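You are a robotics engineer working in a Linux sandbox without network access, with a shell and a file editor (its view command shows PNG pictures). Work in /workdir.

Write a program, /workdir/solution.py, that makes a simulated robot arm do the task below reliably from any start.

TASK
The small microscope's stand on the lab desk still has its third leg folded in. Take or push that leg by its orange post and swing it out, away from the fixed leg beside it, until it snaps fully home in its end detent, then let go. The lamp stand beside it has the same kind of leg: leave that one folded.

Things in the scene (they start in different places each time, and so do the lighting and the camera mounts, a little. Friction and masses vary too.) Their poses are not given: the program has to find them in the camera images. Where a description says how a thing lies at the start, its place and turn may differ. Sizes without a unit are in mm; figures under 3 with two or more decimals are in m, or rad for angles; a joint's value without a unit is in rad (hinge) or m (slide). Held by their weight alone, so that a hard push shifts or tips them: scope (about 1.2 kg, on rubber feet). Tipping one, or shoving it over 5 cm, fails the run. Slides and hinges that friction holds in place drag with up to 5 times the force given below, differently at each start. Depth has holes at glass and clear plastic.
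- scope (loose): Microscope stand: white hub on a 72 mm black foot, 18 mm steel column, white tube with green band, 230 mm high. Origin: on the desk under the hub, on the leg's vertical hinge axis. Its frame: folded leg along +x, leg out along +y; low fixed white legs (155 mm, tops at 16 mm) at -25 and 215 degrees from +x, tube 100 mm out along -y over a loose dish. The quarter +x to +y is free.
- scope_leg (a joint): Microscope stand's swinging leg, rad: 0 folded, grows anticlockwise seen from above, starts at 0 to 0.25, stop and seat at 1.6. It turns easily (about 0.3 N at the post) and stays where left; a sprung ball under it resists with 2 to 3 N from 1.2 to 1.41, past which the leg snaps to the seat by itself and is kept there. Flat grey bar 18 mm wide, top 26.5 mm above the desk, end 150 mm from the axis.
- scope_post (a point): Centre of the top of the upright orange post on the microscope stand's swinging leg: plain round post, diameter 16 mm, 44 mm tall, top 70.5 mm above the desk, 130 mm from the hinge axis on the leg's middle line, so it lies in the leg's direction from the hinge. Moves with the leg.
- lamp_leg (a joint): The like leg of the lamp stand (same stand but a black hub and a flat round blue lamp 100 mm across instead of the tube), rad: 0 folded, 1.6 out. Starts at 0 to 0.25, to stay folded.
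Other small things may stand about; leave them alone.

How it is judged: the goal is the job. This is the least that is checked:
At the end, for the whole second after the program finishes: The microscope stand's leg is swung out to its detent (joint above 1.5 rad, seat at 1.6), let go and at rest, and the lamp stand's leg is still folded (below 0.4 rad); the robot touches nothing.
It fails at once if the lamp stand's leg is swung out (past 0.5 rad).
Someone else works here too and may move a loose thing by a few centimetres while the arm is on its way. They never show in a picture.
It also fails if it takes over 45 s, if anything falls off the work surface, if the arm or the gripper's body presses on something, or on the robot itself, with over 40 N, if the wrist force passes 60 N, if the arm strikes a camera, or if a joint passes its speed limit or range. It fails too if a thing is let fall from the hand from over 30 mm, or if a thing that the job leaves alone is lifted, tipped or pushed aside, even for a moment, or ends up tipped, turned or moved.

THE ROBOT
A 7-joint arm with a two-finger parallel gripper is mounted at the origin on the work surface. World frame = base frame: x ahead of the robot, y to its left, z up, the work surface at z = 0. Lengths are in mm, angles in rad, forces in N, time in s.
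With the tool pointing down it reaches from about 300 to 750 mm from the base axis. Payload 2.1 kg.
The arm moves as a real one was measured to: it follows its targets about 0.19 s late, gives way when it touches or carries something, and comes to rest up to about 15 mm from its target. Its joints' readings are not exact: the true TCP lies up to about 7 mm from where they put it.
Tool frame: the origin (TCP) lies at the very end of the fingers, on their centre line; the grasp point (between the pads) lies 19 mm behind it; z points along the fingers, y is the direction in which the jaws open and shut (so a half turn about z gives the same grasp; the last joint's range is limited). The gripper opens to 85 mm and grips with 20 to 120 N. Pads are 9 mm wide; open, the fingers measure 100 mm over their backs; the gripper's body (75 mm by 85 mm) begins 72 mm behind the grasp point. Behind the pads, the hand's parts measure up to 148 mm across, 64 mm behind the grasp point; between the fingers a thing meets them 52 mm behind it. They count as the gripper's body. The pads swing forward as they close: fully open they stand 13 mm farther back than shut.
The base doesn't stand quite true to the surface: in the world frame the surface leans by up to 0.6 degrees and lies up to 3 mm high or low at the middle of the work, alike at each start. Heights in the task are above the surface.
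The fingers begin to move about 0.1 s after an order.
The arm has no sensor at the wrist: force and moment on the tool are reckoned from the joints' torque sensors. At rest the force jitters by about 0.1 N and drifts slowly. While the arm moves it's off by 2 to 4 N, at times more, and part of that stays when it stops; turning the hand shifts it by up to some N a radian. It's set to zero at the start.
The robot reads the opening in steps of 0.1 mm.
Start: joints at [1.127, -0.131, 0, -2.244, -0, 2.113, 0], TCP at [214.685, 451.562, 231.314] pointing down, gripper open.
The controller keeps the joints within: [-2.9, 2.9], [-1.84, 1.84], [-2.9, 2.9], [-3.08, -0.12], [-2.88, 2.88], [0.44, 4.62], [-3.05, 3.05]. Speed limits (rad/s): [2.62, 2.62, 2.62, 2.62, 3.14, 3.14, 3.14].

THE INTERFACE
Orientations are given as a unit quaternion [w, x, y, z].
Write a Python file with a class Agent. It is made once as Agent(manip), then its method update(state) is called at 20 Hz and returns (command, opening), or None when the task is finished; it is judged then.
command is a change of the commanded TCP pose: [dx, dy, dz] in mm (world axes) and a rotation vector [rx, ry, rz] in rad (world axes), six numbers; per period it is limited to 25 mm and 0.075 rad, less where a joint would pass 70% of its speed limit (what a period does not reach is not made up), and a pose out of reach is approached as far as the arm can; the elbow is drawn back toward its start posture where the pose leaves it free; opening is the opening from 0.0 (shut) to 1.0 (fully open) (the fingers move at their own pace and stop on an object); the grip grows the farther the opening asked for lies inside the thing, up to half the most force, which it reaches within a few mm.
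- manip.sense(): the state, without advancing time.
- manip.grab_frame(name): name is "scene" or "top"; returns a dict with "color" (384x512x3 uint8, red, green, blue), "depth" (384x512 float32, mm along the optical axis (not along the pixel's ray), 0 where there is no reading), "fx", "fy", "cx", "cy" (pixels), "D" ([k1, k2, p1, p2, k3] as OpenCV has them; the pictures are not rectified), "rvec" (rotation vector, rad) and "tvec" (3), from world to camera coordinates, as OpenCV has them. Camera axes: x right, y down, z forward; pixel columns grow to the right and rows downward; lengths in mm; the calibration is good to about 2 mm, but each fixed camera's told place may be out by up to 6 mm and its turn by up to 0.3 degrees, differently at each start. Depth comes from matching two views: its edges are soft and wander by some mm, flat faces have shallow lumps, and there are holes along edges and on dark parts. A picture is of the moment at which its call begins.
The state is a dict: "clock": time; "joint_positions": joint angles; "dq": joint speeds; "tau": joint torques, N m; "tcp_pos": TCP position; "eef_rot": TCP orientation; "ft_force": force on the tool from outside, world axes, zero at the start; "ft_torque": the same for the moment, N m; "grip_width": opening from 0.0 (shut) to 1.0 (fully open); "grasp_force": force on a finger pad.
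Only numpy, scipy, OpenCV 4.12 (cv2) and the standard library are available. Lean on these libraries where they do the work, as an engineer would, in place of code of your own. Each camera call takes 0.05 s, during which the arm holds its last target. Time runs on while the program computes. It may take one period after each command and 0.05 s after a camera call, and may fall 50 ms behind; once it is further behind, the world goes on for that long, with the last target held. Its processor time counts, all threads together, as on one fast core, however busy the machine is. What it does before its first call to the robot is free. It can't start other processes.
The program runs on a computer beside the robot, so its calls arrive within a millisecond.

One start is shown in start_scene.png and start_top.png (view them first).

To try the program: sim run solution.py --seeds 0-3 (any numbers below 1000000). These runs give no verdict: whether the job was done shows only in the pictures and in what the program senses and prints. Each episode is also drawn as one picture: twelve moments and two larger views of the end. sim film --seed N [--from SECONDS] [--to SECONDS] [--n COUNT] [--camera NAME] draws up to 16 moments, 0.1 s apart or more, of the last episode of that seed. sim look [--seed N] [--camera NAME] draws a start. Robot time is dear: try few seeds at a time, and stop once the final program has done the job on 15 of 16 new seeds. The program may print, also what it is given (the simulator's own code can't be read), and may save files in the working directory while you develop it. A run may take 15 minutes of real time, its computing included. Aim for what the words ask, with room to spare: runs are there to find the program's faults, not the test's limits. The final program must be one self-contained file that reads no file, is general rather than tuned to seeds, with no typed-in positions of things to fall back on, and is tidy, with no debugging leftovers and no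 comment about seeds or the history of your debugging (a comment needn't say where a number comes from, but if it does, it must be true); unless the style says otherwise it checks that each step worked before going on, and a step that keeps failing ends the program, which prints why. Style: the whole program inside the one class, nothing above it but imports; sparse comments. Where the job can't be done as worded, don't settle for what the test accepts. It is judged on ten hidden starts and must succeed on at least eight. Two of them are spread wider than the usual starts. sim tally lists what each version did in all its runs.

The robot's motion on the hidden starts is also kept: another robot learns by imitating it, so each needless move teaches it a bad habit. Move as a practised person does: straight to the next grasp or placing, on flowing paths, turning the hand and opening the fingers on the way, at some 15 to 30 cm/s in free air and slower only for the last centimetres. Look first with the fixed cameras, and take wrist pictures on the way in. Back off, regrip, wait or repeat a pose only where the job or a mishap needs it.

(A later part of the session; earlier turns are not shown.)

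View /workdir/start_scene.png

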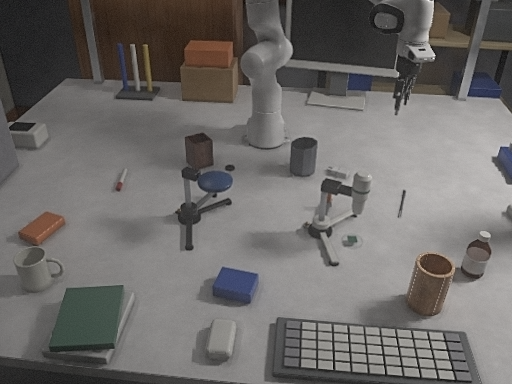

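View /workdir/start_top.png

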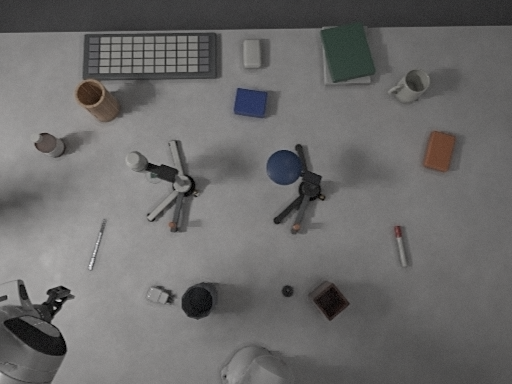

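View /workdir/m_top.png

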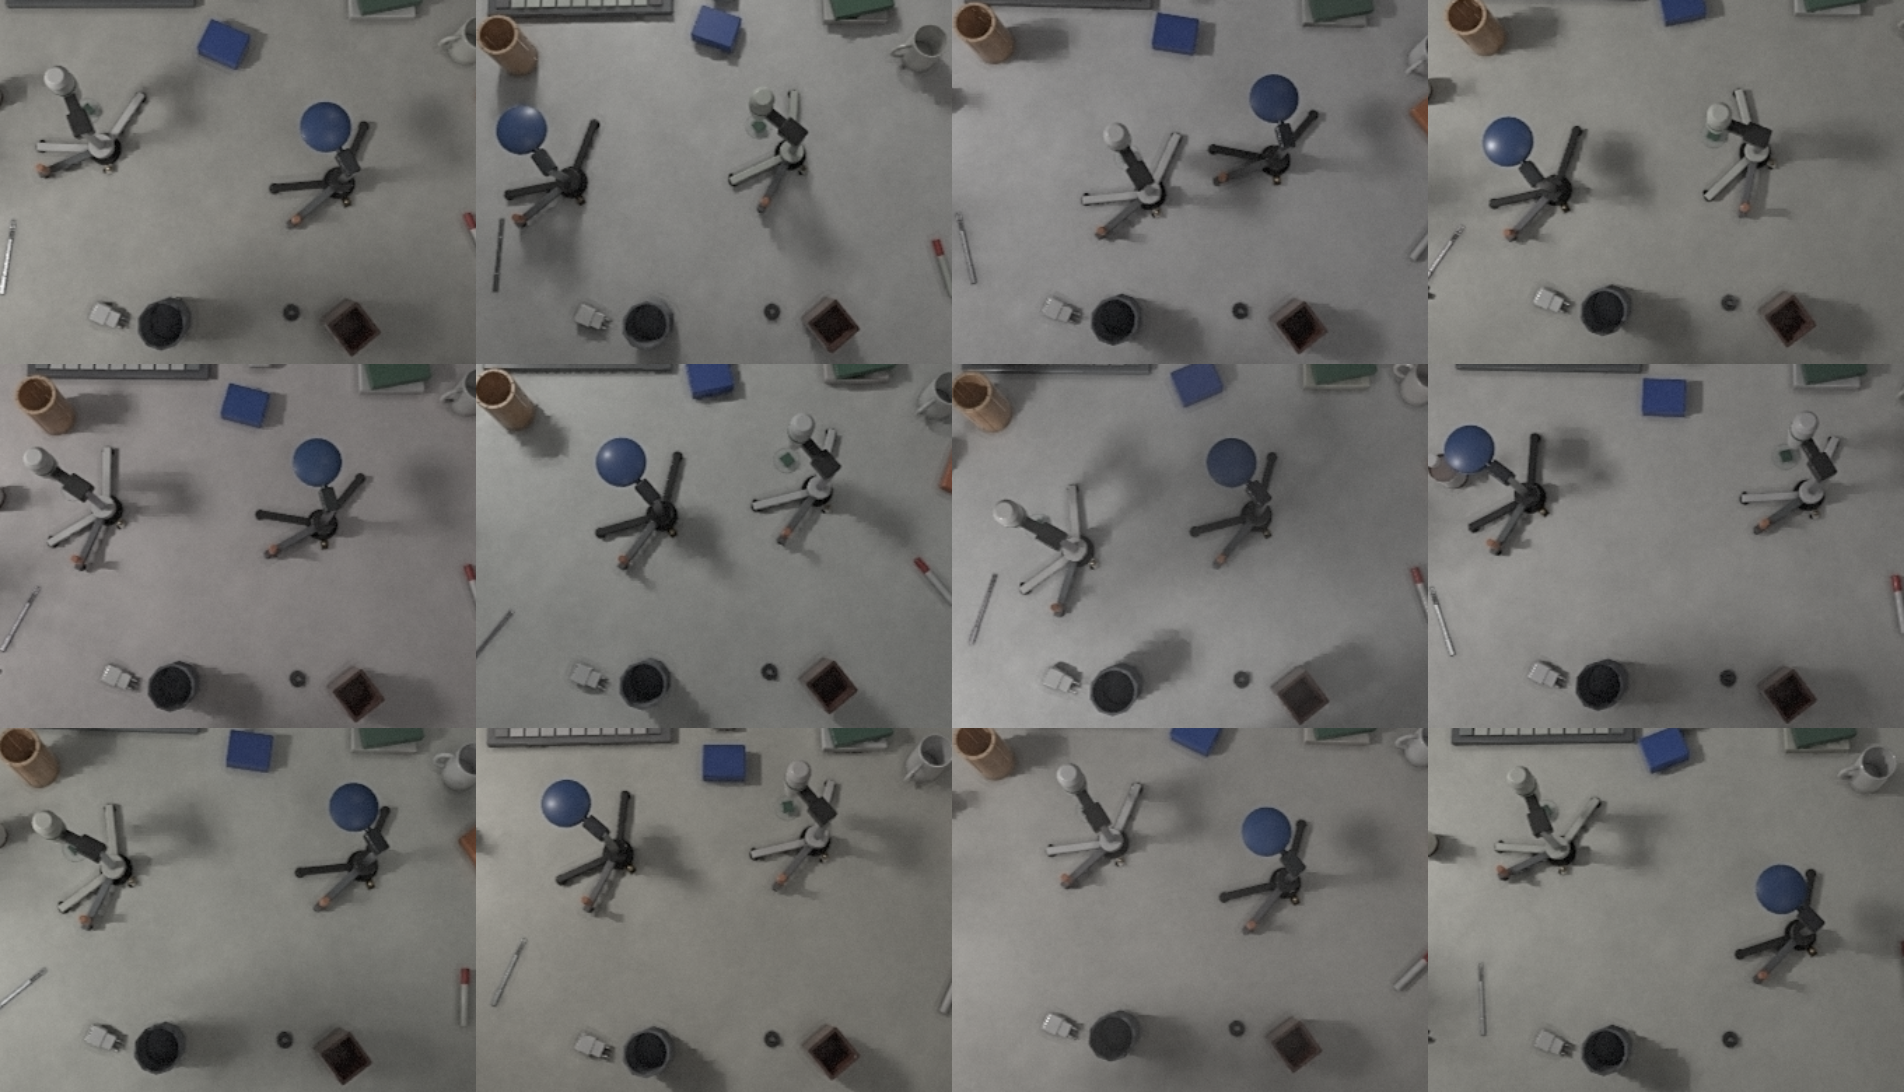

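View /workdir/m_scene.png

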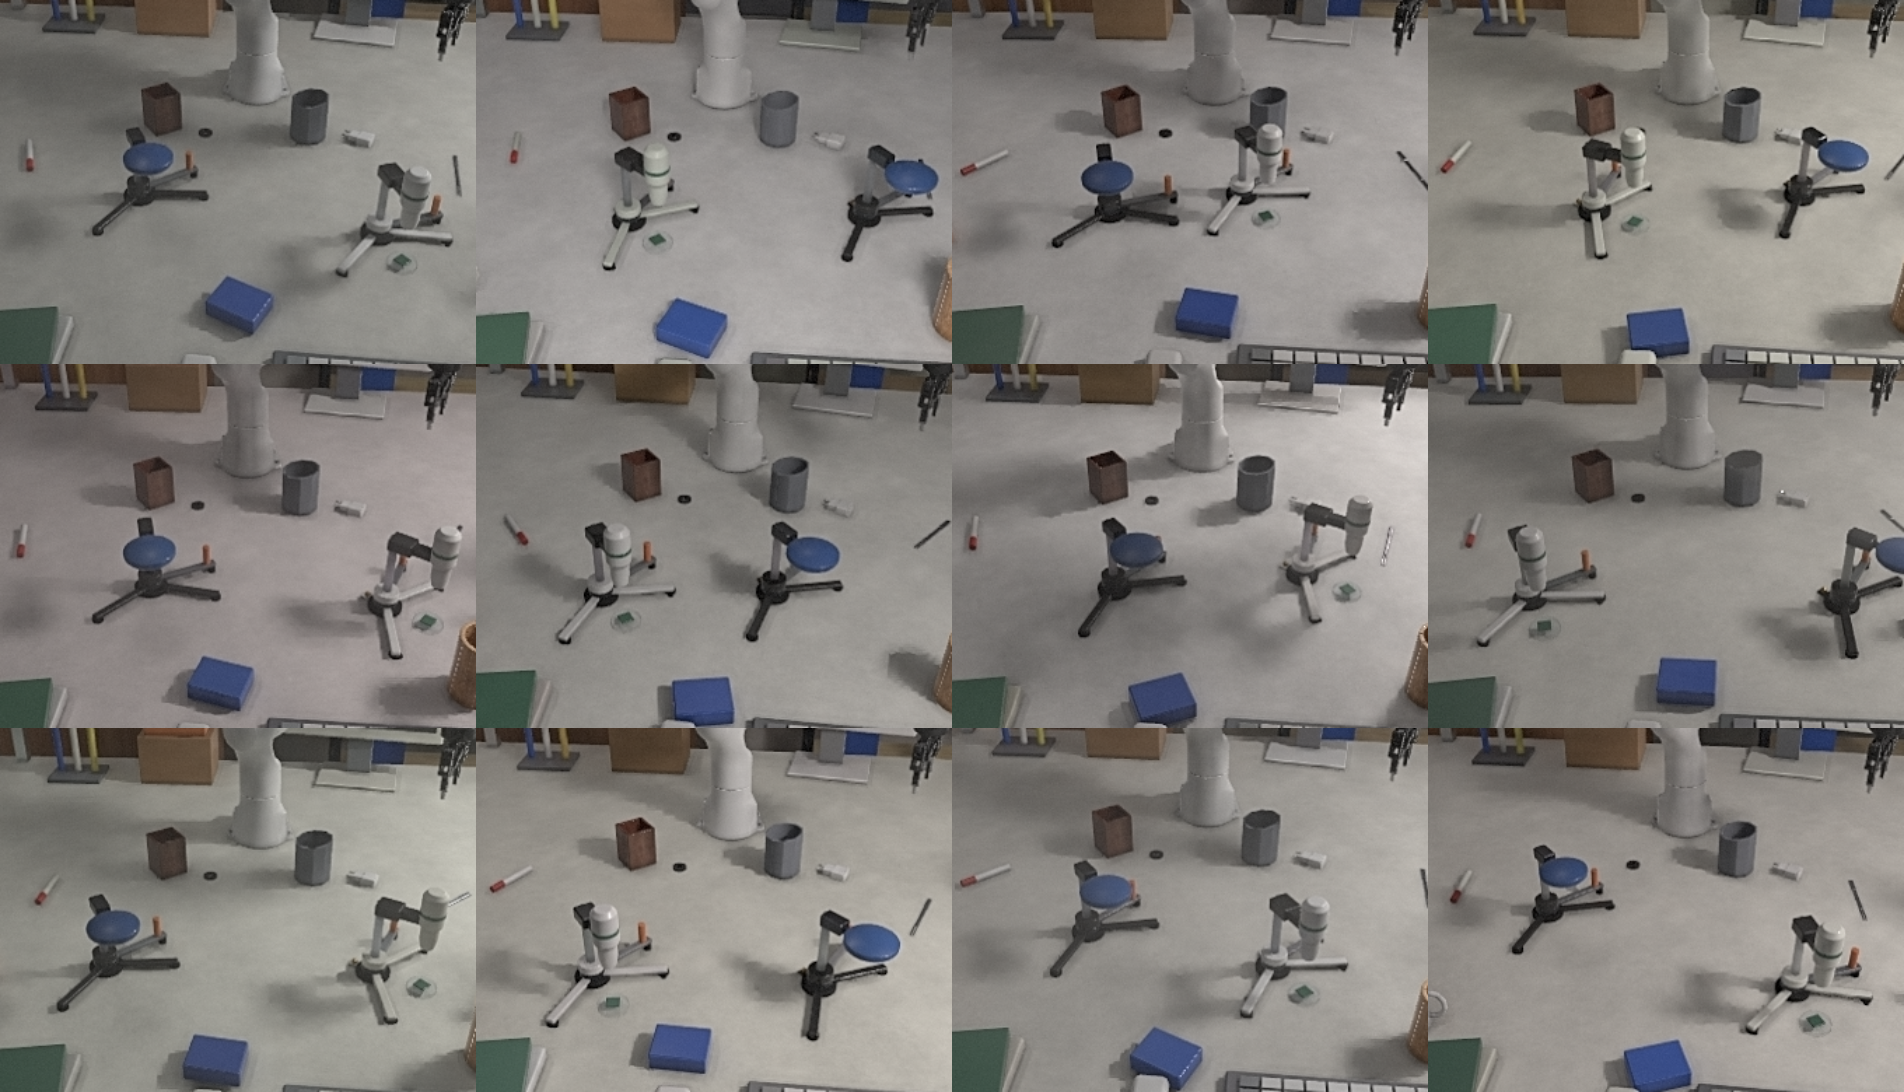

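```bash
cd /workdir; cat > u.py <<'E'
import pickle,cv2,numpy as np
def load(i): return pickle.load(open(f'data/s{i}.pkl','rb'))
def cloud(f):
    K=np.array([[f['fx'],0,f['cx']],[0,f['fy'],f['cy']],[0,0,1]])
    v,u=np.mgrid[:384,:512]
    r=cv2.undistortPoints(np.stack([u,v],-1).reshape(-1,1,2).astype(float),K,f['D']).reshape(384,512,2)
    p=np.dstack([r,np.ones((384,512))])*f['depth'][...,None]
    R=cv2.Rodrigues(f['rvec'])[0]
    w=(p-f['tvec'])@R; w[f['depth']==0]=np.nan
    return w
E
python -c "
from u import *
rows=[]
for i,c,(x,y) in [(0,'top',(150,165)),(3,'top',(305,180)),(0,'scene',(365,225)),(3,'scene',(205,205))]:
    f=load(i)[c][0]; w=cloud(f); R=cv2.Rodrigues(f['rvec'])[0]; print(-R.T@f['tvec'])
    z=w[...,2]; s=np.s_[y-55:y+55,x-55:x+55]
    def cm(m):
        a=cv2.applyColorMap(np.clip(np.nan_to_num(z+10)/m*255,0,255).astype('uint8'),cv2.COLORMAP_TURBO); a[np.isnan(z)]=0; return a
    rows.append(np.vstack([cv2.resize(a[s],None,fx=4,fy=4,interpolation=0) for a in (f['color'][...,::-1],cm(260),cm(90))]))
cv2.imwrite('a.png',np.hstack(rows))
for i in range(12):
  for c in ['top','scene']:
    w=cloud(load(i)[c][0]).reshape(-1,3); w=w[(w[:,0]>250)&(w[:,0]<800)&(abs(w[:,1])<450)&(abs(w[:,2])<20)]
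    for k in range(3):
        A=np.c_[w[:,0]-500,w[:,1],np.ones(len(w))]; p=np.linalg.lstsq(A,w[:,2],rcond=None)[0]; r=w[:,2]-A@p; w=w[abs(r)<2.5*r.std()]
    print(i,c,p.round(4),r.std().round(2))
"
```

View /workdir/a.png

```text
[ 334.47250118  -15.86082638 1198.03291247]
[ 341.28307844   -5.13828798 1225.35074919]
[1663.08201075  106.67873802  917.22179548]
[1681.68155324   97.39826552  904.36046055]
0 top [0.0048 0.0018 1.3733] 2.43
0 scene [5.9000e-03 4.0000e-03 5.3308e+00] 2.55
1 top [ 3.8000e-03  5.6000e-03 -6.3469e+00] 2.55
1 scene [ 0.0084  0.0044 -3.4183] 2.41
2 top [8.1000e-03 3.0000e-04 4.6926e+00] 2.5
2 scene [ 7.8000e-03  5.7000e-03 -6.2156e+00] 2.42
3 top [ 0.005  -0.0027  2.3397] 2.51
3 scene [ 1.1100e-02 -1.6000e-03 -4.6417e+00] 2.54
4 top [ 3.8000e-03  7.0000e-04 -3.8111e+00] 2.57
4 scene [7.6000e-03 1.1000e-03 3.5076e+00] 2.47
5 top [ 5.6000e-03  8.0000e-04 -3.2631e+00] 2.5
5 scene [ 0.0066 -0.002  -0.5311] 2.49
6 top [ 0.0062 -0.0038  0.6495] 2.49
6 scene [9.400e-03 9.000e-04 1.237e+00] 2.45
7 top [ 0.0095 -0.0003  0.0163] 2.44
7 scene [5.3000e-03 2.1000e-03 3.6567e+00] 2.44
8 top [0.0056 0.0006 0.5733] 2.51
8 scene [ 1.260e-02 -4.100e-03 -6.707e+00] 2.66
9 top [ 5.9000e-03 -4.0000e-04  3.4302e+00] 2.49
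9 scene [0.0091 0.0052 0.3004] 2.51
10 top [ 0.0038  0.004  -1.842 ] 2.6
10 scene [ 1.1200e-02  2.3000e-03 -3.2152e+00] 2.4
11 top [ 2.0000e-03 -4.0000e-04  1.6767e+00] 2.57
11 scene [ 7.5000e-03 -1.0000e-03  1.1669e+00] 2.48
```

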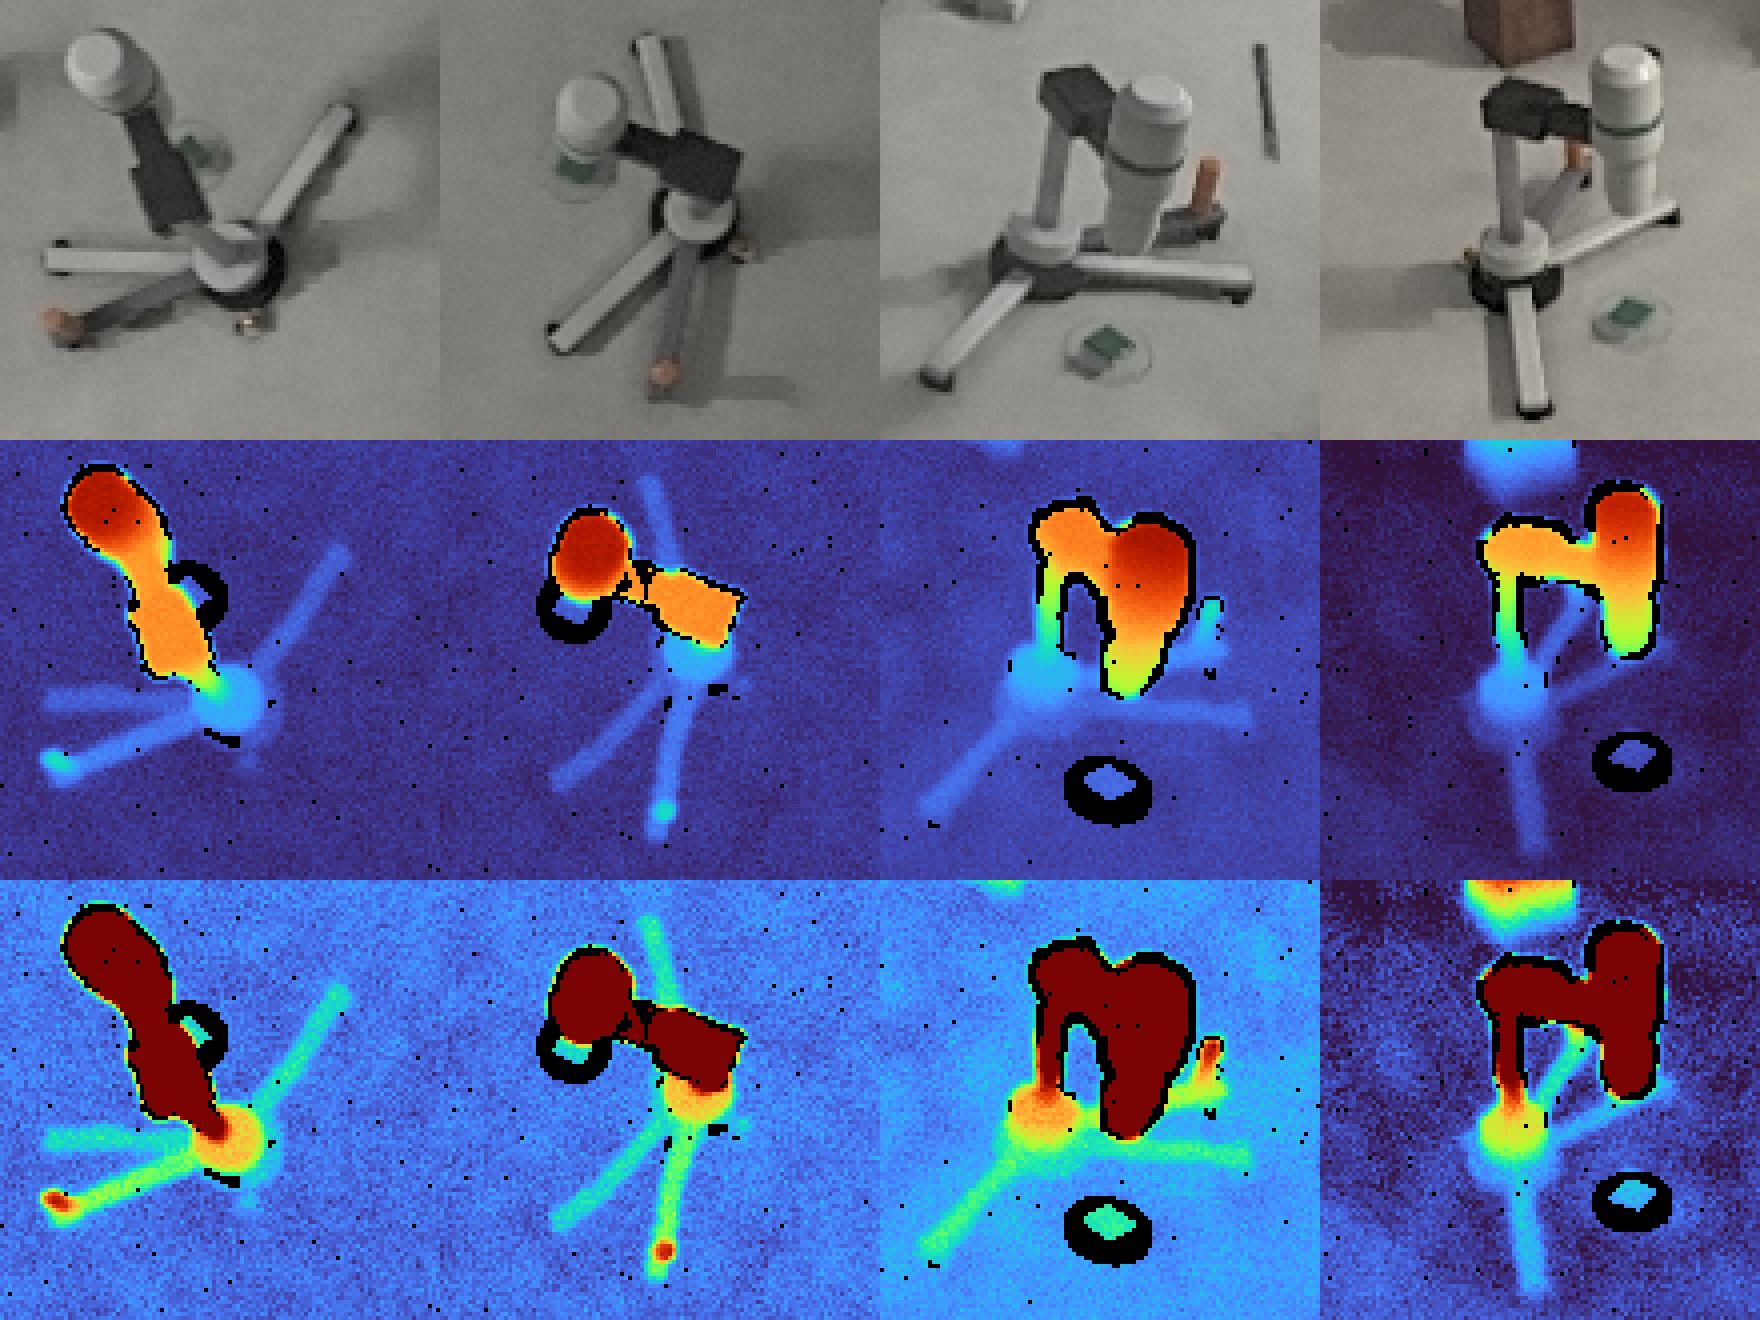

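```bash
cd /workdir; cat > geo.py <<'E'
from u import *
from scipy import ndimage as ni
from scipy.optimize import least_squares
def lev(w):
    q=w.reshape(-1,3); q=q[(q[:,0]>250)&(q[:,0]<800)&(abs(q[:,1])<450)&(abs(q[:,2])<20)]
    for k in range(3):
        A=np.c_[q[:,:2],np.ones(len(q))]; p=np.linalg.lstsq(A,q[:,2],rcond=None)[0]; r=q[:,2]-A@p; q=q[abs(r)<2.5*r.std()]
    w=w.copy(); w[...,2]-=w[...,:2]@p[:2]+p[2]; return w
def loc(P,p):
    c,s=np.cos(p[2]),np.sin(p[2]); d=P[:,:2]-p[:2]
    return np.c_[d@[c,s],d@[-s,c],P[:,2]]
img=np.full((1000,1800,3),255,'uint8')
for i in range(12):
    d=load(i); w=lev(cloud(d['top'][0]))
    m=(w[...,2]>220)&(w[...,2]<240)&(w[...,0]>400)&(abs(w[...,1])<450); t=w[m].mean(0)
    b=w[(abs(w[...,2]-182)<10)&(abs(np.hypot(*(w[...,:2]-t[:2]).transpose(2,0,1))-85)<40)].mean(0)
    u=(b-t)[:2]; u/=np.linalg.norm(u); p=np.r_[t[:2]+100*u,np.arctan2(u[1],u[0])-np.pi/2]
    m=(w[...,2]>9)&(np.hypot(w[...,0]-p[0],w[...,1]-p[1])<170); P=w[m]; C=d['top'][0]['color'][m]
    for k in range(3):
        S=[]
        for a in np.radians([-25,215]):
            L=loc(P,p+[0,0,a]); S.append((a,P[(L[:,0]>60)&(abs(L[:,1])<16)&(L[:,2]<21)]))
        p=least_squares(lambda p:np.concatenate([loc(Q,p+[0,0,a])[:,1] for a,Q in S]),p).x
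    print(i,p[:2].round(1),np.degrees(p[2]).round(1)%360,loc(t[None],p).round(1))
    L=loc(P,p)
    for l,c in zip(L,C):
        c=tuple(int(x) for x in c[::-1])
        for xy in [(400+2.3*l[0],400-2.3*l[1]),(1200+2.3*l[1],900-3*l[2]),(1550+2.3*l[0],900-3*l[2])]:
            cv2.circle(img,(int(xy[0]),int(xy[1])),1,c,-1)
for z in range(0,260,20): cv2.line(img,(800,900-3*z),(1800,900-3*z),(255,150,150)); cv2.putText(img,str(z),(800,900-3*z),0,.5,0)
for y in range(-140,60,20): cv2.line(img,(int(1200+2.3*y),100),(int(1200+2.3*y),900),(255,150,150)); cv2.putText(img,str(y),(int(1190+2.3*y),920),0,.4,0)
for y in range(-40,60,20): cv2.line(img,(int(1550+2.3*y),100),(int(1550+2.3*y),900),(255,150,150)); cv2.putText(img,str(y),(int(1540+2.3*y),920),0,.4,0)
cv2.imwrite('a.png',img)
f=load(0); cv2.imwrite('b.png',np.hstack([cv2.resize(f['scene'][0]['color'][0:140,340:480,::-1],None,fx=6,fy=6,interpolation=2),cv2.resize(f['top'][0]['color'][-140:,:140,::-1],None,fx=6,fy=6,interpolation=2)]))
E
python geo.py
```

View /workdir/a.png

View /workdir/b.png

```text
0 [592.5 295.2] 113.80000000000001 [[  1.5 -93.  228.3]]
1 [ 570.6 -151.5] 138.4 [[  1.3 -96.4 229.5]]
2 [487.1  95. ] 121.69999999999999 [[  1.3 -94.8 228.4]]
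3 [ 559.5 -167.7] 159.1 [[   3.2 -101.5  228.3]]
4 [592.8 327.6] 147.0 [[ -0.8 -95.4 228.1]]
5 [ 625.5 -224.8] 127.80000000000001 [[  4.7 -96.9 228.4]]
6 [503.5 251.8] 153.1 [[  2.4 -93.8 228.4]]
7 [ 634.3 -287.8] 121.1 [[  6.  -95.7 228.1]]
8 [599.2 270.7] 155.9 [[  4.1 -93.9 228.5]]
9 [ 674.2 -217.8] 126.30000000000001 [[  1.2 -95.3 227.8]]
10 [634.2 185.2] 123.6 [[ -4.7 -94.3 228.6]]
11 [646.8 275.8] 109.80000000000001 [[ -4.5 -93.7 227.5]]
```

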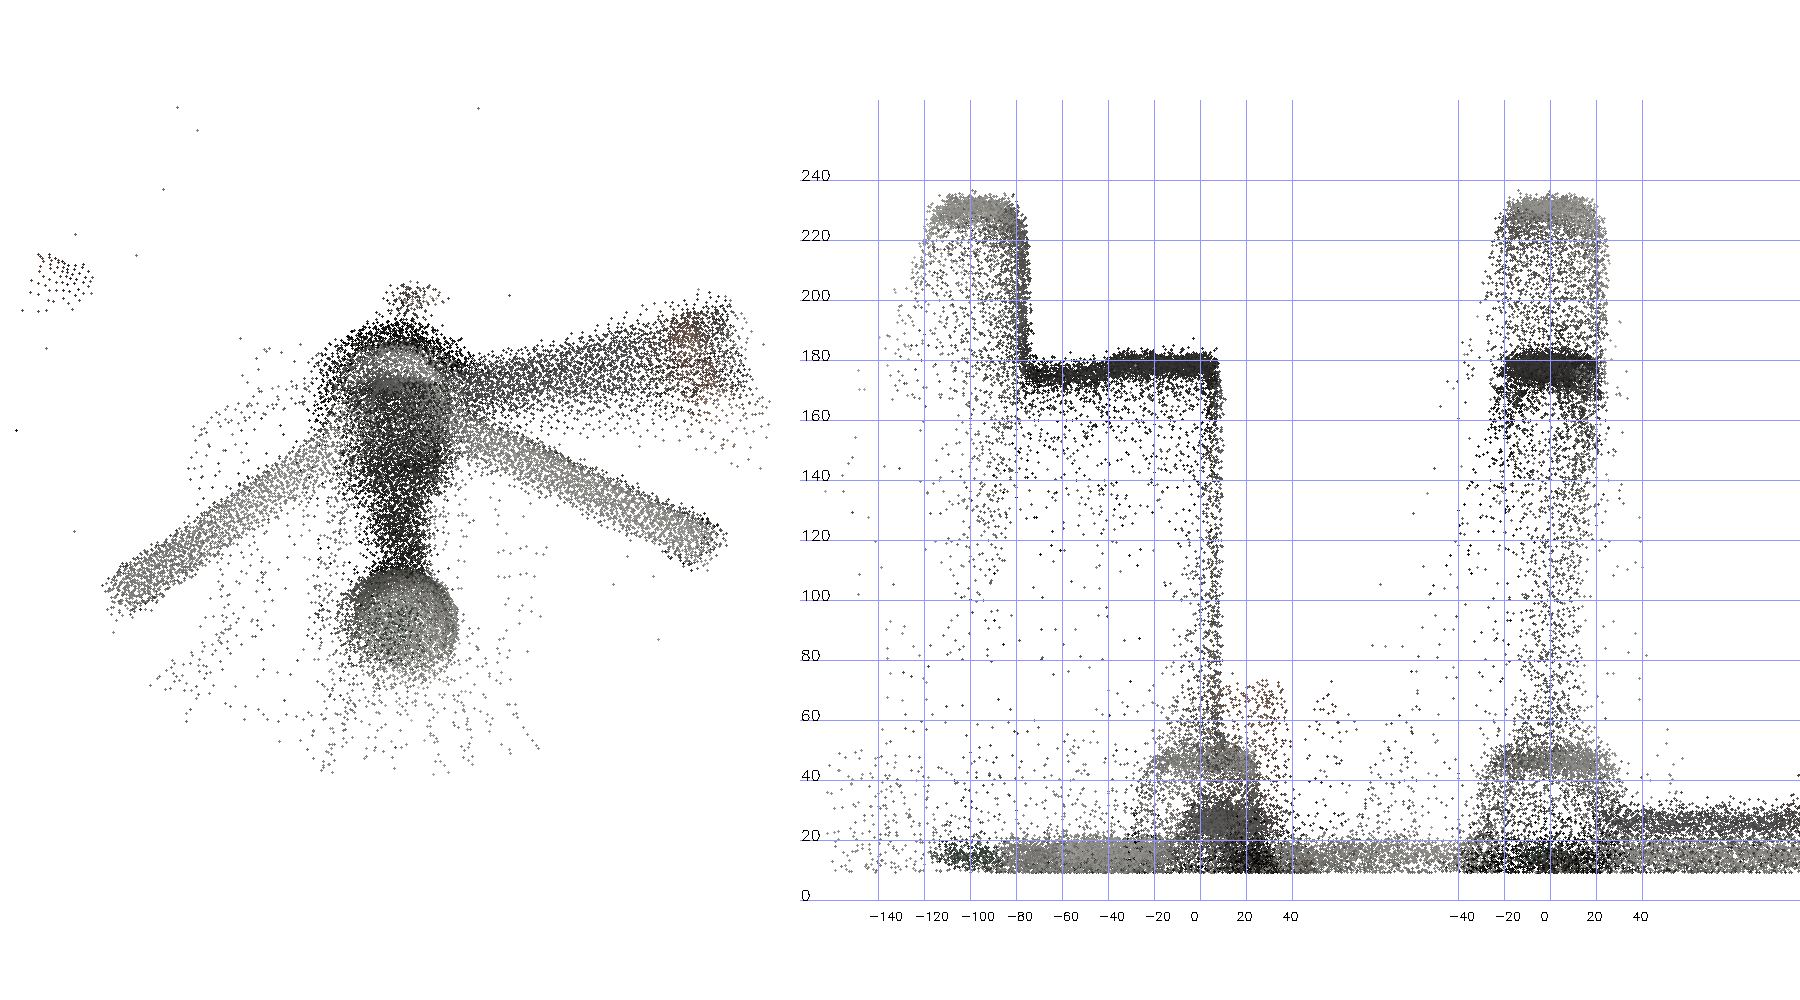

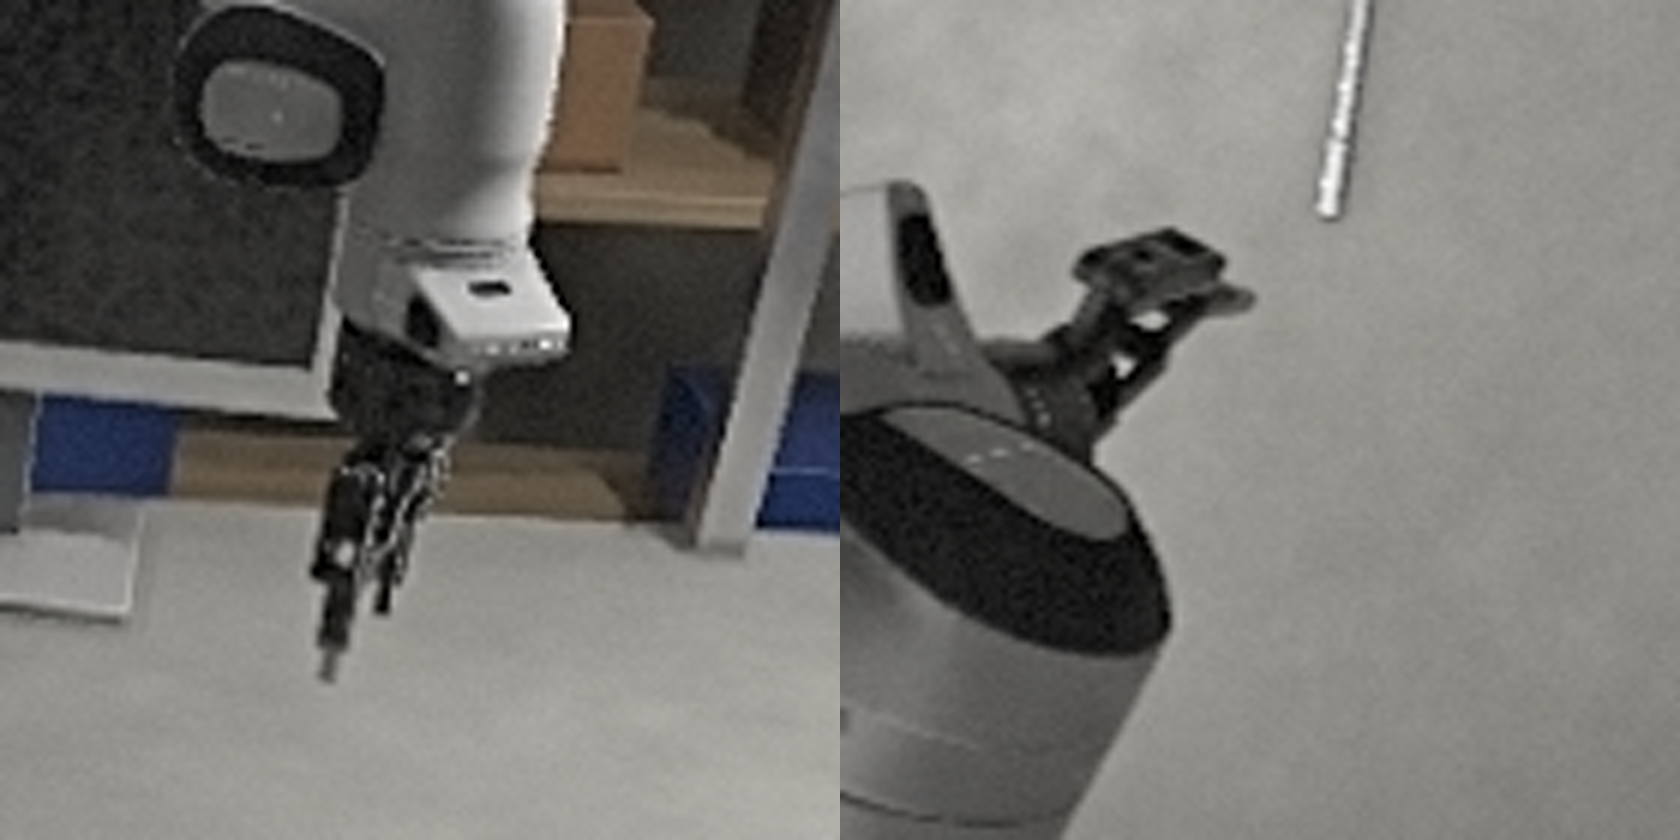

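```bash
cd /workdir; cat > geo2.py <<'E'
from u import *
from scipy.optimize import least_squares
exec(open('geo.py').read().split('img=')[0])
P0=[[592.5,295.2,113.8],[570.6,-151.5,138.4],[487.1,95,121.7],[559.5,-167.7,159.1],[592.8,327.6,147],[625.5,-224.8,127.8],[503.5,251.8,153.1],[634.3,-287.8,121.1],[599.2,270.7,155.9],[674.2,-217.8,126.3],[634.2,185.2,123.6],[646.8,275.8,109.8]]
def sol(*d):
    d=np.array(d); return np.sqrt((np.maximum(d,0)**2).sum(0))+np.minimum(d.max(0),0)
def sdf(P,p,g):
    x,y,z=loc(P,p).T
    cyl=lambda cx,cy,r,a,b: sol(np.hypot(x-cx,y-cy)-r,np.maximum(a-z,z-b))
    def bar(t,r0,r1,w,a,b):
        u=x*np.cos(t)+y*np.sin(t); v=y*np.cos(t)-x*np.sin(t)
        return sol(np.maximum(r0-u,u-r1),abs(v)-w/2,np.maximum(a-z,z-b))
    return np.array([cyl(0,0,36,0,g[0]),cyl(0,0,g[1],0,g[2]),cyl(0,g[3],9,0,170),cyl(0,-100,g[4],g[5],230),cyl(0,-100,g[6],g[7],200),
      bar(-np.pi/2,g[8],g[9],g[10],g[11],g[12]),bar(-np.pi/2,20,100,g[13],g[14],g[15]),bar(np.radians(-25),0,155,g[16],0,16),bar(np.radians(215),0,155,g[16],0,16),
      bar(p[3],0,150,18,18,26.5),cyl(130*np.cos(p[3]),130*np.sin(p[3]),8,26,70.5)])
g=np.array([14,27,47,-5,24,150,18,110,-8,45,38,152,178,20,155,175,16.])
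S=[]
for i in range(12):
  for c in ['top','scene']:
   for k in range(2):
    w=lev(cloud(load(i)[c][k])); p=np.r_[P0[i][:2],np.radians(P0[i][2]),.12]
    P=w[(w[...,2]>9)&(np.hypot(w[...,0]-p[0],w[...,1]-p[1])<175)]; S.append([P,p])
for it in range(4):
    for s in S: s[1]=least_squares(lambda p:sdf(s[0],p,g).min(0),s[1],loss='cauchy',f_scale=3,x_scale=[1,1,.01,.01]).x
    g=least_squares(lambda g:np.concatenate([sdf(P,p,g).min(0) for P,p in S[::2]]),g,loss='cauchy',f_scale=3,max_nfev=15).x; print(g.round(1))
np.set_printoptions(suppress=True,precision=3,linewidth=200)
for i in range(12):
    a,b,c,d=[s[1] for s in S[4*i:4*i+4]]
    print(i,len(S[4*i][0]),a,b-a,c-a,d-c)
E
python geo2.py
```

```text
[  12.8   26.3   46.3   -0.5   23.8  154.6   16.4 -313.5   -5.5   44.5
   39.6  138.2  178.1   23.7  149.6  175.2   17. ]
[ 1.280e+01  2.610e+01  4.630e+01 -1.000e-01  2.360e+01  1.536e+02
  1.610e+01 -3.135e+02 -5.900e+00  4.320e+01  3.950e+01  1.380e+02
  1.781e+02  2.360e+01  1.463e+02  1.753e+02  1.670e+01]
[  12.7   26.    46.3    0.    23.5  153.5   15.9 -313.5   -5.9   42.9
   39.3  138.   178.1   23.4  143.2  175.3   16.6]
[  12.7   25.9   46.3    0.    23.4  153.6   15.8 -313.5   -5.9   42.9
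   39.2  138.1  178.1   23.2  143.3  175.3   16.5]
0 1983 [590.52  301.195   1.961   0.011] [-0.102  0.138 -0.003 -0.006] [-12.834  -1.25    0.002   0.015] [-0.687  0.072 -0.002  0.004]
1 1708 [ 575.39  -155.413    2.446    0.17 ] [-0.806  0.027 -0.     0.008] [ 2.6   -5.894 -0.039 -0.026] [ 0.456 -0.069 -0.001  0.026]
2 1746 [486.882  94.403   2.129   0.131] [ 0.076  1.181 -0.002  0.017] [-10.192   3.342  -0.004   0.035] [-0.505  0.994 -0.002 -0.002]
3 1599 [ 563.697 -167.617    2.796    0.148] [-0.951 -0.573 -0.003 -0.005] [-3.753  2.274 -0.003  0.003] [-0.678  0.807 -0.016  0.01 ]
4 1811 [595.43  328.819   2.566   0.197] [ 0.366 -0.838  0.003 -0.003] [-2.285 -2.615  0.023 -0.007] [-0.948  0.087 -0.016  0.019]
5 1700 [ 629.036 -228.023    2.256    0.246] [ 0.184 -1.035 -0.003 -0.001] [-2.382 -4.758 -0.001 -0.004] [-0.723  0.791 -0.016  0.008]
6 1886 [501.922 253.414   2.667   0.233] [ 0.349  0.21  -0.005  0.014] [ 6.843 -3.484 -0.021 -0.068] [-0.261  0.134  0.01   0.085]
7 1826 [ 633.765 -287.18     2.102    0.078] [ 0.114 -0.004  0.006  0.001] [-3.77   5.945 -0.035  0.068] [ 0.223 -0.731  0.008 -0.008]
8 1918 [594.675 273.204   2.693   0.044] [ 0.146 -0.675 -0.001 -0.005] [ 0.839  0.284 -0.004  0.025] [ 0.67  -0.53   0.01  -0.016]
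9 1735 [ 678.027 -222.841    2.231    0.17 ] [-0.586 -0.269 -0.01   0.016] [-8.699  2.052 -0.034  0.064] [-0.066  0.022  0.003 -0.009]
10 1765 [637.764 181.068   2.181   0.138] [ 0.071 -0.154 -0.004  0.017] [-0.333  5.822 -0.012  0.014] [-0.643  1.075 -0.007  0.093]
11 1769 [647.926 273.172   1.921   0.054] [0.735 0.327 0.007 0.019] [ 3.004 -7.033 -0.002  0.043] [-0.301  0.154 -0.    -0.006]
```

```bash
cd /workdir; cat > solution.py <<'E'
import cv2
import numpy as np
from scipy import ndimage
from scipy.interpolate import BPoly
from scipy.optimize import least_squares
from scipy.spatial.distance import cdist
from scipy.spatial.transform import Rotation


class Agent:
    """Takes the microscope stand's leg by its post and swings it into its detent.

    A stand's pose is [x, y, yaw, leg angle]; a hand pose is [x, y, z, heading, lean],
    heading being that of the tool's x axis and lean the turn about the jaws' axis.
    """

    PERIOD, LAG = 0.05, 0.19
    POST_RADIUS, SEAT = 130.0, 1.6
    GRASP_HEIGHT, LEAN = 39.0, 0.35
    STROKE, OPEN, SHUT = 85.0, 60.0, 13.0
    TRIES = 3

    def __init__(self, manip):
        self.manip = manip
        self.rays, self.desks = {}, {}
        self.opening = self.STROKE
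        self.steps = self.job()

    def update(self, state):
        self.state = state
        return next(self.steps, None)

    # The job

    def job(self):
        self.start_servo()
        home = self.ref.copy()
        for _ in range(self.TRIES):
            found = self.survey()
            if not found and np.linalg.norm(self.ref[:3] - home[:3]) > 1:
                yield from self.go_home(home)
                found = self.survey()
            if found:
                fault = yield from self.attempt()
            else:
                fault = "the microscope stand and its post were not found"
                yield from self.servo(self.ref)
            if fault is None:
                print("The leg is in its detent.")
                return
            print(f"Attempt failed: {fault}.")
        print("Giving up.")

    def attempt(self):
        fault = yield from self.approach()
        fault = fault or (yield from self.grasp())
        fault = fault or (yield from self.swing())
        yield from self.let_go()
        return fault or self.check_seated()

    def approach(self):
        goal = self.grasp_pose()
        path = self.timed(self.path_to(goal))
        next_look, last_look_done = self.now() + 0.8, False
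        while (pose := next(path, None)) is not None:
            yield from self.servo(pose)
            left = np.linalg.norm(goal[:3] - pose[:3])
            self.opening = min(self.opening + 8, np.interp(left, [80, 250], [self.OPEN, self.STROKE]))
            if not last_look_done and (left < 60 or self.now() > next_look):
                next_look, last_look_done = self.now() + 0.6, left < 60
                if self.track(self.look("scene")):
                    goal = self.grasp_pose()
                    path = self.timed(self.path_to(goal), first=self.speed)
                    last_look_done = False
        for _ in range(25):
            if np.linalg.norm(goal[:3] - self.state["tcp_pos"]) < 4:
                return None
            yield from self.servo(goal)
        return "the hand did not get to the post"

    def grasp(self):
        self.opening = self.SHUT
        for _ in range(25):
            yield from self.servo(self.ref)
            if self.holding():
                return None
        return "the fingers missed the post"

    def swing(self):
        start = self.ref.copy()
        direction = self.stand[2] + self.stand[3]
        hinge = start[:2] - self.POST_RADIUS * self.unit(direction)
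        turns = np.linspace(0, self.SEAT - 0.03 - self.stand[3], 80)
        arc = np.tile(start, (len(turns), 1))
        arc[:, :2] = hinge + self.POST_RADIUS * self.unit(direction + turns)
        arc[:, 3] += turns
        for pose in self.timed(arc, top=150):
            yield from self.servo(pose)
        for _ in range(10):
            yield from self.servo(self.ref)
        return None

    def let_go(self):
        self.opening = self.OPEN
        for _ in range(20):
            if self.state["grip_width"] * self.STROKE > 30:
                break
            yield from self.servo(self.ref)
        for pose in self.timed(np.linspace(self.ref, self.backed_off(self.ref, 90), 40)):
            yield from self.servo(pose)

    def check_seated(self):
        return None

    def holding(self):
        return self.state["grasp_force"] > 2 and self.state["grip_width"] * self.STROKE < 21

    # Motion

    def now(self):
        return self.manip.sense()["clock"]

    @staticmethod
    def unit(angle):
        return np.stack([np.cos(angle), np.sin(angle)], axis=-1)

    @staticmethod
    def wrap(angle):
        return (angle + np.pi) % (2 * np.pi) - np.pi

    @staticmethod
    def rotation(pose):
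        return Rotation.from_euler("ZYX", [pose[3], pose[4], np.pi])

    def backed_off(self, pose, distance):
        return pose - np.r_[self.rotation(pose).apply([0, 0, distance]), 0, 0]

    def hand(self):
        turn = Rotation.from_quat(np.roll(self.state["eef_rot"], -1))
        return np.r_[self.state["tcp_pos"], turn.as_euler("ZYX")[:2]]

    def grasp_pose(self):
        """Jaws across the leg; leaning outward, the narrow pads cross the post aslant."""
        hinge, yaw, leg = self.stand[:2], self.stand[2], self.stand[3]
        post = hinge + self.POST_RADIUS * self.unit(yaw + leg)
        midway = hinge + self.POST_RADIUS * self.unit(yaw + self.SEAT / 2)
        bearing = np.arctan2(midway[1], midway[0])
        half_turns = np.round((bearing - yaw - self.SEAT / 2) / np.pi)
        desk = np.mean(list(self.desks.values()), axis=0) @ [*post, 1]
        return np.r_[post, desk + self.GRASP_HEIGHT, yaw + leg + half_turns * np.pi,
                     self.LEAN * (-1) ** half_turns]

    def path_to(self, goal):
        """One curve over whatever stands in the way, ending along the fingers."""
        distance = np.linalg.norm(goal[:3] - self.ref[:3])
        corner = self.backed_off(goal, np.clip(distance, 70, 190))
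        entry = self.backed_off(goal, np.clip(distance, 70, 110))
        t = np.linspace(0, 1, 100)
        for _ in range(4):
            path = BPoly(np.array([self.ref, corner, entry, goal])[:, None], [0, 1])(t)
            near = cdist(path[:, :2], self.obstacles[:, :2]) < 75
            if not np.any(near & (path[:, 2:3] < self.obstacles[:, 2] + 35)):
                break
            corner[2] += 50
        along = self.lengths(path)
        share = np.clip(along / (along[-1] - 40), 0, 1)
        share = 0.5 * share + 0.5 * np.sin(share * np.pi / 2)
        path[:, 3:] = self.ref[3:] + np.outer(share, goal[3:] - self.ref[3:])
        return path

    def go_home(self, home):
        corner = self.backed_off(self.ref, 200)
        curve = BPoly(np.array([self.ref, corner, corner, home])[:, None], [0, 1])
        for pose in self.timed(curve(np.linspace(0, 1, 100))):
            yield from self.servo(pose)

    @staticmethod
    def lengths(path):
        return np.r_[0, np.cumsum(np.linalg.norm(np.diff(path[:, :3], axis=0), axis=1))]

    def timed(self, path, top=280.0, first=0.0):
        """Gives the path's pose for the present moment, easing in and out."""
        along = self.lengths(path)
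        turning = np.linalg.norm(np.gradient(path[:, 3:], along, axis=0), axis=1)
        speed = np.minimum.reduce([
            np.sqrt(first ** 2 + 2 * 700 * along),
            np.sqrt(2 * 220 * (along[-1] - along)),
            1.2 / np.maximum(turning, 1.2 / top)])
        times = np.r_[0, np.cumsum(2 * np.diff(along) / (speed[1:] + speed[:-1]))]
        begun, t = self.now(), 0.0
        while t < times[-1]:
            t = min(self.now() - begun + self.PERIOD, t + 2 * self.PERIOD)
            self.speed = np.interp(t, times, speed)
            yield np.array([np.interp(t, times, column) for column in path.T])

    def start_servo(self):
        self.ref = self.hand()
        self.sent_position, self.sent_turn = self.ref[:3].copy(), self.rotation(self.ref)
        self.trim = np.zeros(5)
        self.history = np.r_[self.now(), self.ref][None]

    def servo(self, pose, gain=0.12):
        """One period toward the pose, slowly trimming out the arm's standing error."""
        times, poses = self.history[:, 0], self.history[:, 1:]
        due = [np.interp(self.state["clock"] - self.LAG, times, column) for column in poses.T]
        error = due - self.hand()
        error[3] = self.wrap(error[3])
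        limit = np.array([20, 20, 20, 0.08, 0.08])
        self.trim = np.clip(self.trim + gain * error, -limit, limit)
        self.ref = pose
        self.history = np.vstack([self.history[-10:], np.r_[self.now(), pose]])
        target = pose + self.trim
        step = target[:3] - self.sent_position
        turn = (self.rotation(target) * self.sent_turn.inv()).as_rotvec()
        step /= max(1, np.linalg.norm(step) / 24)
        turn /= max(1, np.linalg.norm(turn) / 0.074)
        self.sent_position += step
        self.sent_turn = Rotation.from_rotvec(turn) * self.sent_turn
        yield np.r_[step, turn], self.opening / self.STROKE

    # Perception

    def look(self, name):
        """A camera's colours and world points, with heights above the desk (nan in holes)."""
        frame = self.manip.grab_frame(name)
        depth = frame["depth"]
        to_camera = cv2.Rodrigues(np.asarray(frame["rvec"], float))[0]
        if name not in self.rays:
            matrix = np.array([[frame["fx"], 0, frame["cx"]], [0, frame["fy"], frame["cy"]], [0, 0, 1]])
            pixels = np.indices(depth.shape, np.float32)[::-1].reshape(2, -1).T
            flat = cv2.undistortPoints(pixels[:, None].copy(), matrix, np.asarray(frame["D"], float))
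            rays = np.c_[flat[:, 0], np.ones(len(flat))] @ to_camera
            self.rays[name] = rays.reshape(*depth.shape, 3).astype(np.float32)
        eye = (-to_camera.T @ frame["tvec"]).astype(np.float32)
        points = eye + self.rays[name] * np.where(depth > 0, depth, np.nan)[..., None]
        if name not in self.desks:
            self.desks[name] = self.fit_desk(points[::4, ::4].reshape(-1, 3))
        a, b, c = self.desks[name]
        points[..., 2] -= a * points[..., 0] + b * points[..., 1] + c
        return {"points": points, "color": frame["color"], "eye": eye, "rays": self.rays[name]}

    @staticmethod
    def fit_desk(points):
        reach = np.hypot(points[:, 0], points[:, 1])
        points = points[(points[:, 0] > 200) & (reach < 900) & (np.abs(points[:, 2]) < 25)]
        for _ in range(4):
            terms = np.c_[points[:, :2], np.ones(len(points))]
            plane = np.linalg.lstsq(terms, points[:, 2], rcond=None)[0]
            error = points[:, 2] - terms @ plane
            points = points[np.abs(error) < 2.5 * error.std()]
        return plane

    @staticmethod
    def part_distances(points, stand):
        """Signed distances to the stand's parts; the tube and the two fixed legs come first."""
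        x, y, z = (points - [stand[0], stand[1], 0]).T

        def solid(*sides):
            sides = np.array(sides)
            return np.linalg.norm(np.maximum(sides, 0), axis=0) + np.minimum(sides.max(axis=0), 0)

        def cylinder(angle, out, radius, bottom, top):
            c, s = np.cos(stand[2] + angle), np.sin(stand[2] + angle)
            return solid(np.hypot(x - out * c, y - out * s) - radius, np.maximum(bottom - z, z - top))

        def bar(angle, inner, outer, width, bottom, top):
            c, s = np.cos(stand[2] + angle), np.sin(stand[2] + angle)
            out = x * c + y * s
            return solid(np.maximum(inner - out, out - outer), np.abs(y * c - x * s) - width / 2,
                         np.maximum(bottom - z, z - top))

        back = -np.pi / 2
        return np.array([
            cylinder(back, 100, 23.5, 153, 230),
            bar(np.radians(-25), 0, 155, 16.5, 0, 16),
            bar(np.radians(215), 0, 155, 16.5, 0, 16),
            cylinder(0, 0, 36, 0, 13),  # foot
            cylinder(0, 0, 26, 0, 46),  # hub
            cylinder(0, 0, 9, 0, 170),  # column
            bar(back, -6, 43, 39, 138, 178),  # clamp
            bar(back, 20, 100, 23, 143, 175),  # boom
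            cylinder(back, 100, 16, 100, 160),  # objective
            bar(stand[3], 0, 150, 18, 18, 26.5),  # swinging leg
            cylinder(stand[3], 130, 8, 26, 70.5)])  # post

    def fit_stand(self, view, guess, scales=(3,)):
        """Fits the stand's shape to the depth points; None if they don't bear it out."""
        points = view["points"]
        points = points[(points[..., 2] > 9) & (points[..., 2] < 240)]
        points = points[np.linalg.norm(points[:, :2] - guess[:2], axis=1) < 190]
        hand = self.hand()
        local = self.rotation(hand).inv().apply(points - hand[:3])
        points = points[(local[:, 2] > 10) | (np.abs(local[:, 0]) > 50) | (np.abs(local[:, 1]) > 85)]
        if len(points) < 200:
            return None
        points = points[::max(1, len(points) // 700)]
        for scale in scales:
            guess = least_squares(lambda pose: self.part_distances(points, pose).min(axis=0), guess,
                                  loss="cauchy", f_scale=scale, x_scale=[1, 1, 0.01, 0.01],
                                  ftol=1e-3, max_nfev=12).x
        support = (np.abs(self.part_distances(points, guess)) < 5).sum(axis=1)
        return guess if support[0] > 40 and support[1] + support[2] > 50 else None

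    def post_angle(self, view, stand):
        """The leg's angle that puts the post on the most orange pixels' rays, or None."""
        hsv = cv2.cvtColor(view["color"], cv2.COLOR_RGB2HSV)
        orange = cv2.inRange(hsv, (2, 80, 45), (22, 255, 255)) > 0
        off_hinge = np.linalg.norm(view["points"][orange][:, :2] - stand[:2], axis=1)
        rays = view["rays"][orange][~(off_hinge > 230)]
        return None

    def survey(self):
        """Finds the stand by its white tube and black boom, in both cameras."""
        top, scene = self.look("top"), self.look("scene")
        points, height = top["points"], top["points"][..., 2]
        booms = points[np.abs(height - 176) < 8][:, :2]
        labels, _ = ndimage.label(np.abs(height - 228) < 12)
        sizes = np.bincount(labels.ravel())
        for label in np.flatnonzero((sizes > 60) & (sizes < 600)):
            blob = labels == label
            red, _, blue = top["color"][blob].mean(axis=0)
            tube = points[blob][:, :2].mean(axis=0)
            boom = booms[np.abs(np.linalg.norm(booms - tube, axis=1) - 75) < 35]
            if blue > 1.3 * red or len(boom) < 40 or np.ptp(points[blob][:, :2], axis=0).max() > 75:
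                continue
            dx, dy = np.median(boom, axis=0) - tube
            side = np.arctan2(dy, dx)
            stand = self.fit_stand(top, np.r_[tube + 100 * self.unit(side), side - np.pi / 2, 0.12], (8, 3))
            if stand is None:
                continue
            self.in_scene = self.fit_stand(scene, stand, (8, 3))
            self.stand = stand
            self.stand[:2] = (stand[:2] + self.in_scene[:2]) / 2
            tall = points[(height > 85) & (height < 240)][::6]
            self.obstacles = tall[np.linalg.norm(tall[:, :2] - self.ref[:2], axis=1) > 120]
            return True
        return False

    def track(self, scene):
        """Follows the stand in the scene camera; True if it has been moved."""
        seen = self.fit_stand(scene, self.in_scene, (12, 3))
        if seen is None:
            return False
        change = (seen - self.in_scene) * [1, 1, 1, 0]
        if np.linalg.norm(change[:2]) < 4 and abs(change[2]) < 0.05:
            return False
        self.stand, self.in_scene = self.stand + change, self.in_scene + change
        return True
E
cat > wrap.txt <<'E'

import pickle as _p, time as _t
_Base=Agent
np.set_printoptions(suppress=True,precision=3,linewidth=200)
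class Agent(_Base):
    def __init__(s,m):
        s.L=[]; s.F=[]; s.phase='-'
        class M:
            sense=staticmethod(m.sense)
            @staticmethod
            def grab_frame(n):
                f=m.grab_frame(n); s.F.append((n,s.state,f)); return f
        super().__init__(M)
    def update(s,st):
        r=super().update(st)
        s.L.append((s.phase,st,s.ref.copy(),s.trim.copy(),s.opening,getattr(s,'stand',np.zeros(4)).copy(),s.hand()))
        if r is None:
            n='data/r_%05d.pkl'%(abs(s.F[0][2]['tvec'][0])*1e3%1e5); _p.dump((s.L,s.F),open(n,'wb')); print(n)
        return r
    def fit_stand(s,*a,**k):
        t=_t.perf_counter(); r=super().fit_stand(*a,**k); print('fit',s.phase,'top' if a[0]['eye'][0]<900 else 'scn',round(s.now(),2),r,'%.0fms'%((_t.perf_counter()-t)*1e3)); return r
def _w(n):
    def f(s,*a):
        s.phase=n; return getattr(_Base,n)(s,*a)
    setattr(Agent,n,f)
for _n in ['approach','grasp','swing','let_go','check_seated']: _w(_n)
E
cat > show.py <<'E'
import pickle,sys,numpy as np
np.set_printoptions(suppress=True,precision=1,linewidth=220,floatmode='fixed',sign=' ')
L,F=pickle.load(open(sys.argv[1],'rb'))
for ph,st,ref,trim,op,S,h in L[::int(sys.argv[2]) if len(sys.argv)>2 else 1]:
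    d=h[:2]-S[:2]; r=np.linalg.norm(d); u=d/r; B=np.array([[*u,0],[-u[1],u[0],0],[0,0,1]])
    a=(np.arctan2(d[1],d[0])-S[2]+np.pi)%(2*np.pi)-np.pi
    print('%-8s %.2f r%.1f a%.3f z%.1f'%(ph,st['clock'],r,a,h[2]),'err',B@(ref-h)[:3],np.degrees((ref-h)[3:]),'trim',B@trim[:3],np.degrees(trim[3:]),'F',B@st['ft_force'],'w%.1f g%.1f'%(st['grip_width']*85,st['grasp_force']))
E
cat solution.py wrap.txt > dev.py; sim run dev.py --seeds 0-1; ls pics/* data
```

```text
seed 0: ran (15.95 s)
  peaks (forces smoothed over 0.04 s; joint_speed as a share of its limit): {'wrist_N': 2.31, 'joint_speed': 0.46}
  printed:
    fit - top 0.1 [590.398 301.309  -4.329   0.015] 26ms
    fit - scn 0.1 [577.931 300.127  -4.313   0.009] 21ms
    fit approach scn 1.0 [577.919 300.653  -4.318   0.034] 22ms
    fit approach scn 1.6 [577.606 299.682  -4.318   0.021] 19ms
    fit approach scn 2.25 [577.826 300.     -4.318   0.028] 25ms
    fit approach scn 2.35 [577.926 300.057  -4.317   0.036] 18ms
    Attempt failed: the fingers missed the post.
    fit let_go top 6.15 [590.328 301.089  -4.32    0.047] 23ms
    fit let_go scn 6.15 [576.976 299.731  -4.317   0.048] 24ms
    fit approach scn 6.55 [578.109 299.129  -4.31    0.049] 24ms
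    Attempt failed: the fingers missed the post.
    fit let_go top 10.4 [590.568 301.059  -4.315   0.052] 19ms
    fit let_go scn 10.4 [577.521 299.178  -4.309   0.06 ] 20ms
    fit approach scn 10.8 [577.94  299.744  -4.311   0.075] 17ms
    Attempt failed: the fingers missed the post.
    Giving up.
    data/r_15221.pkl
seed 1: ran (9.7 s)
  peaks (forces smoothed over 0.04 s; joint_speed as a share of its limit): {'wrist_N': 19.62, 'joint_speed': 0.7}
  printed:
    fit - top 0.1 [ 575.214 -155.2     -3.839    0.182] 23ms
    fit - scn 0.1 [ 578.365 -161.043   -3.878    0.214] 31ms
    fit approach scn 1.0 [ 578.064 -160.889   -3.89     0.1  ] 20ms
    fit approach scn 1.6 [ 577.828 -160.642   -3.885    0.234] 21ms
    fit approach scn 2.25 [ 577.432 -160.646   -3.884    0.198] 21ms
    fit approach scn 2.7 [ 577.512 -160.592   -3.885    0.158] 23ms
    The leg is in its detent.
    data/r_06460.pkl
seed 0 drawn, picture: /workdir/pics/film_14_0.png
seed 1 drawn, picture: /workdir/pics/film_14_1.png
2 run
pics/film_14_0.png
pics/film_14_1.png

data:
r_06460.pkl
r_15221.pkl
s0.pkl
s1.pkl
s10.pkl
s11.pkl
s2.pkl
s3.pkl
s4.pkl
s5.pkl
s6.pkl
s7.pkl
s8.pkl
s9.pkl
```

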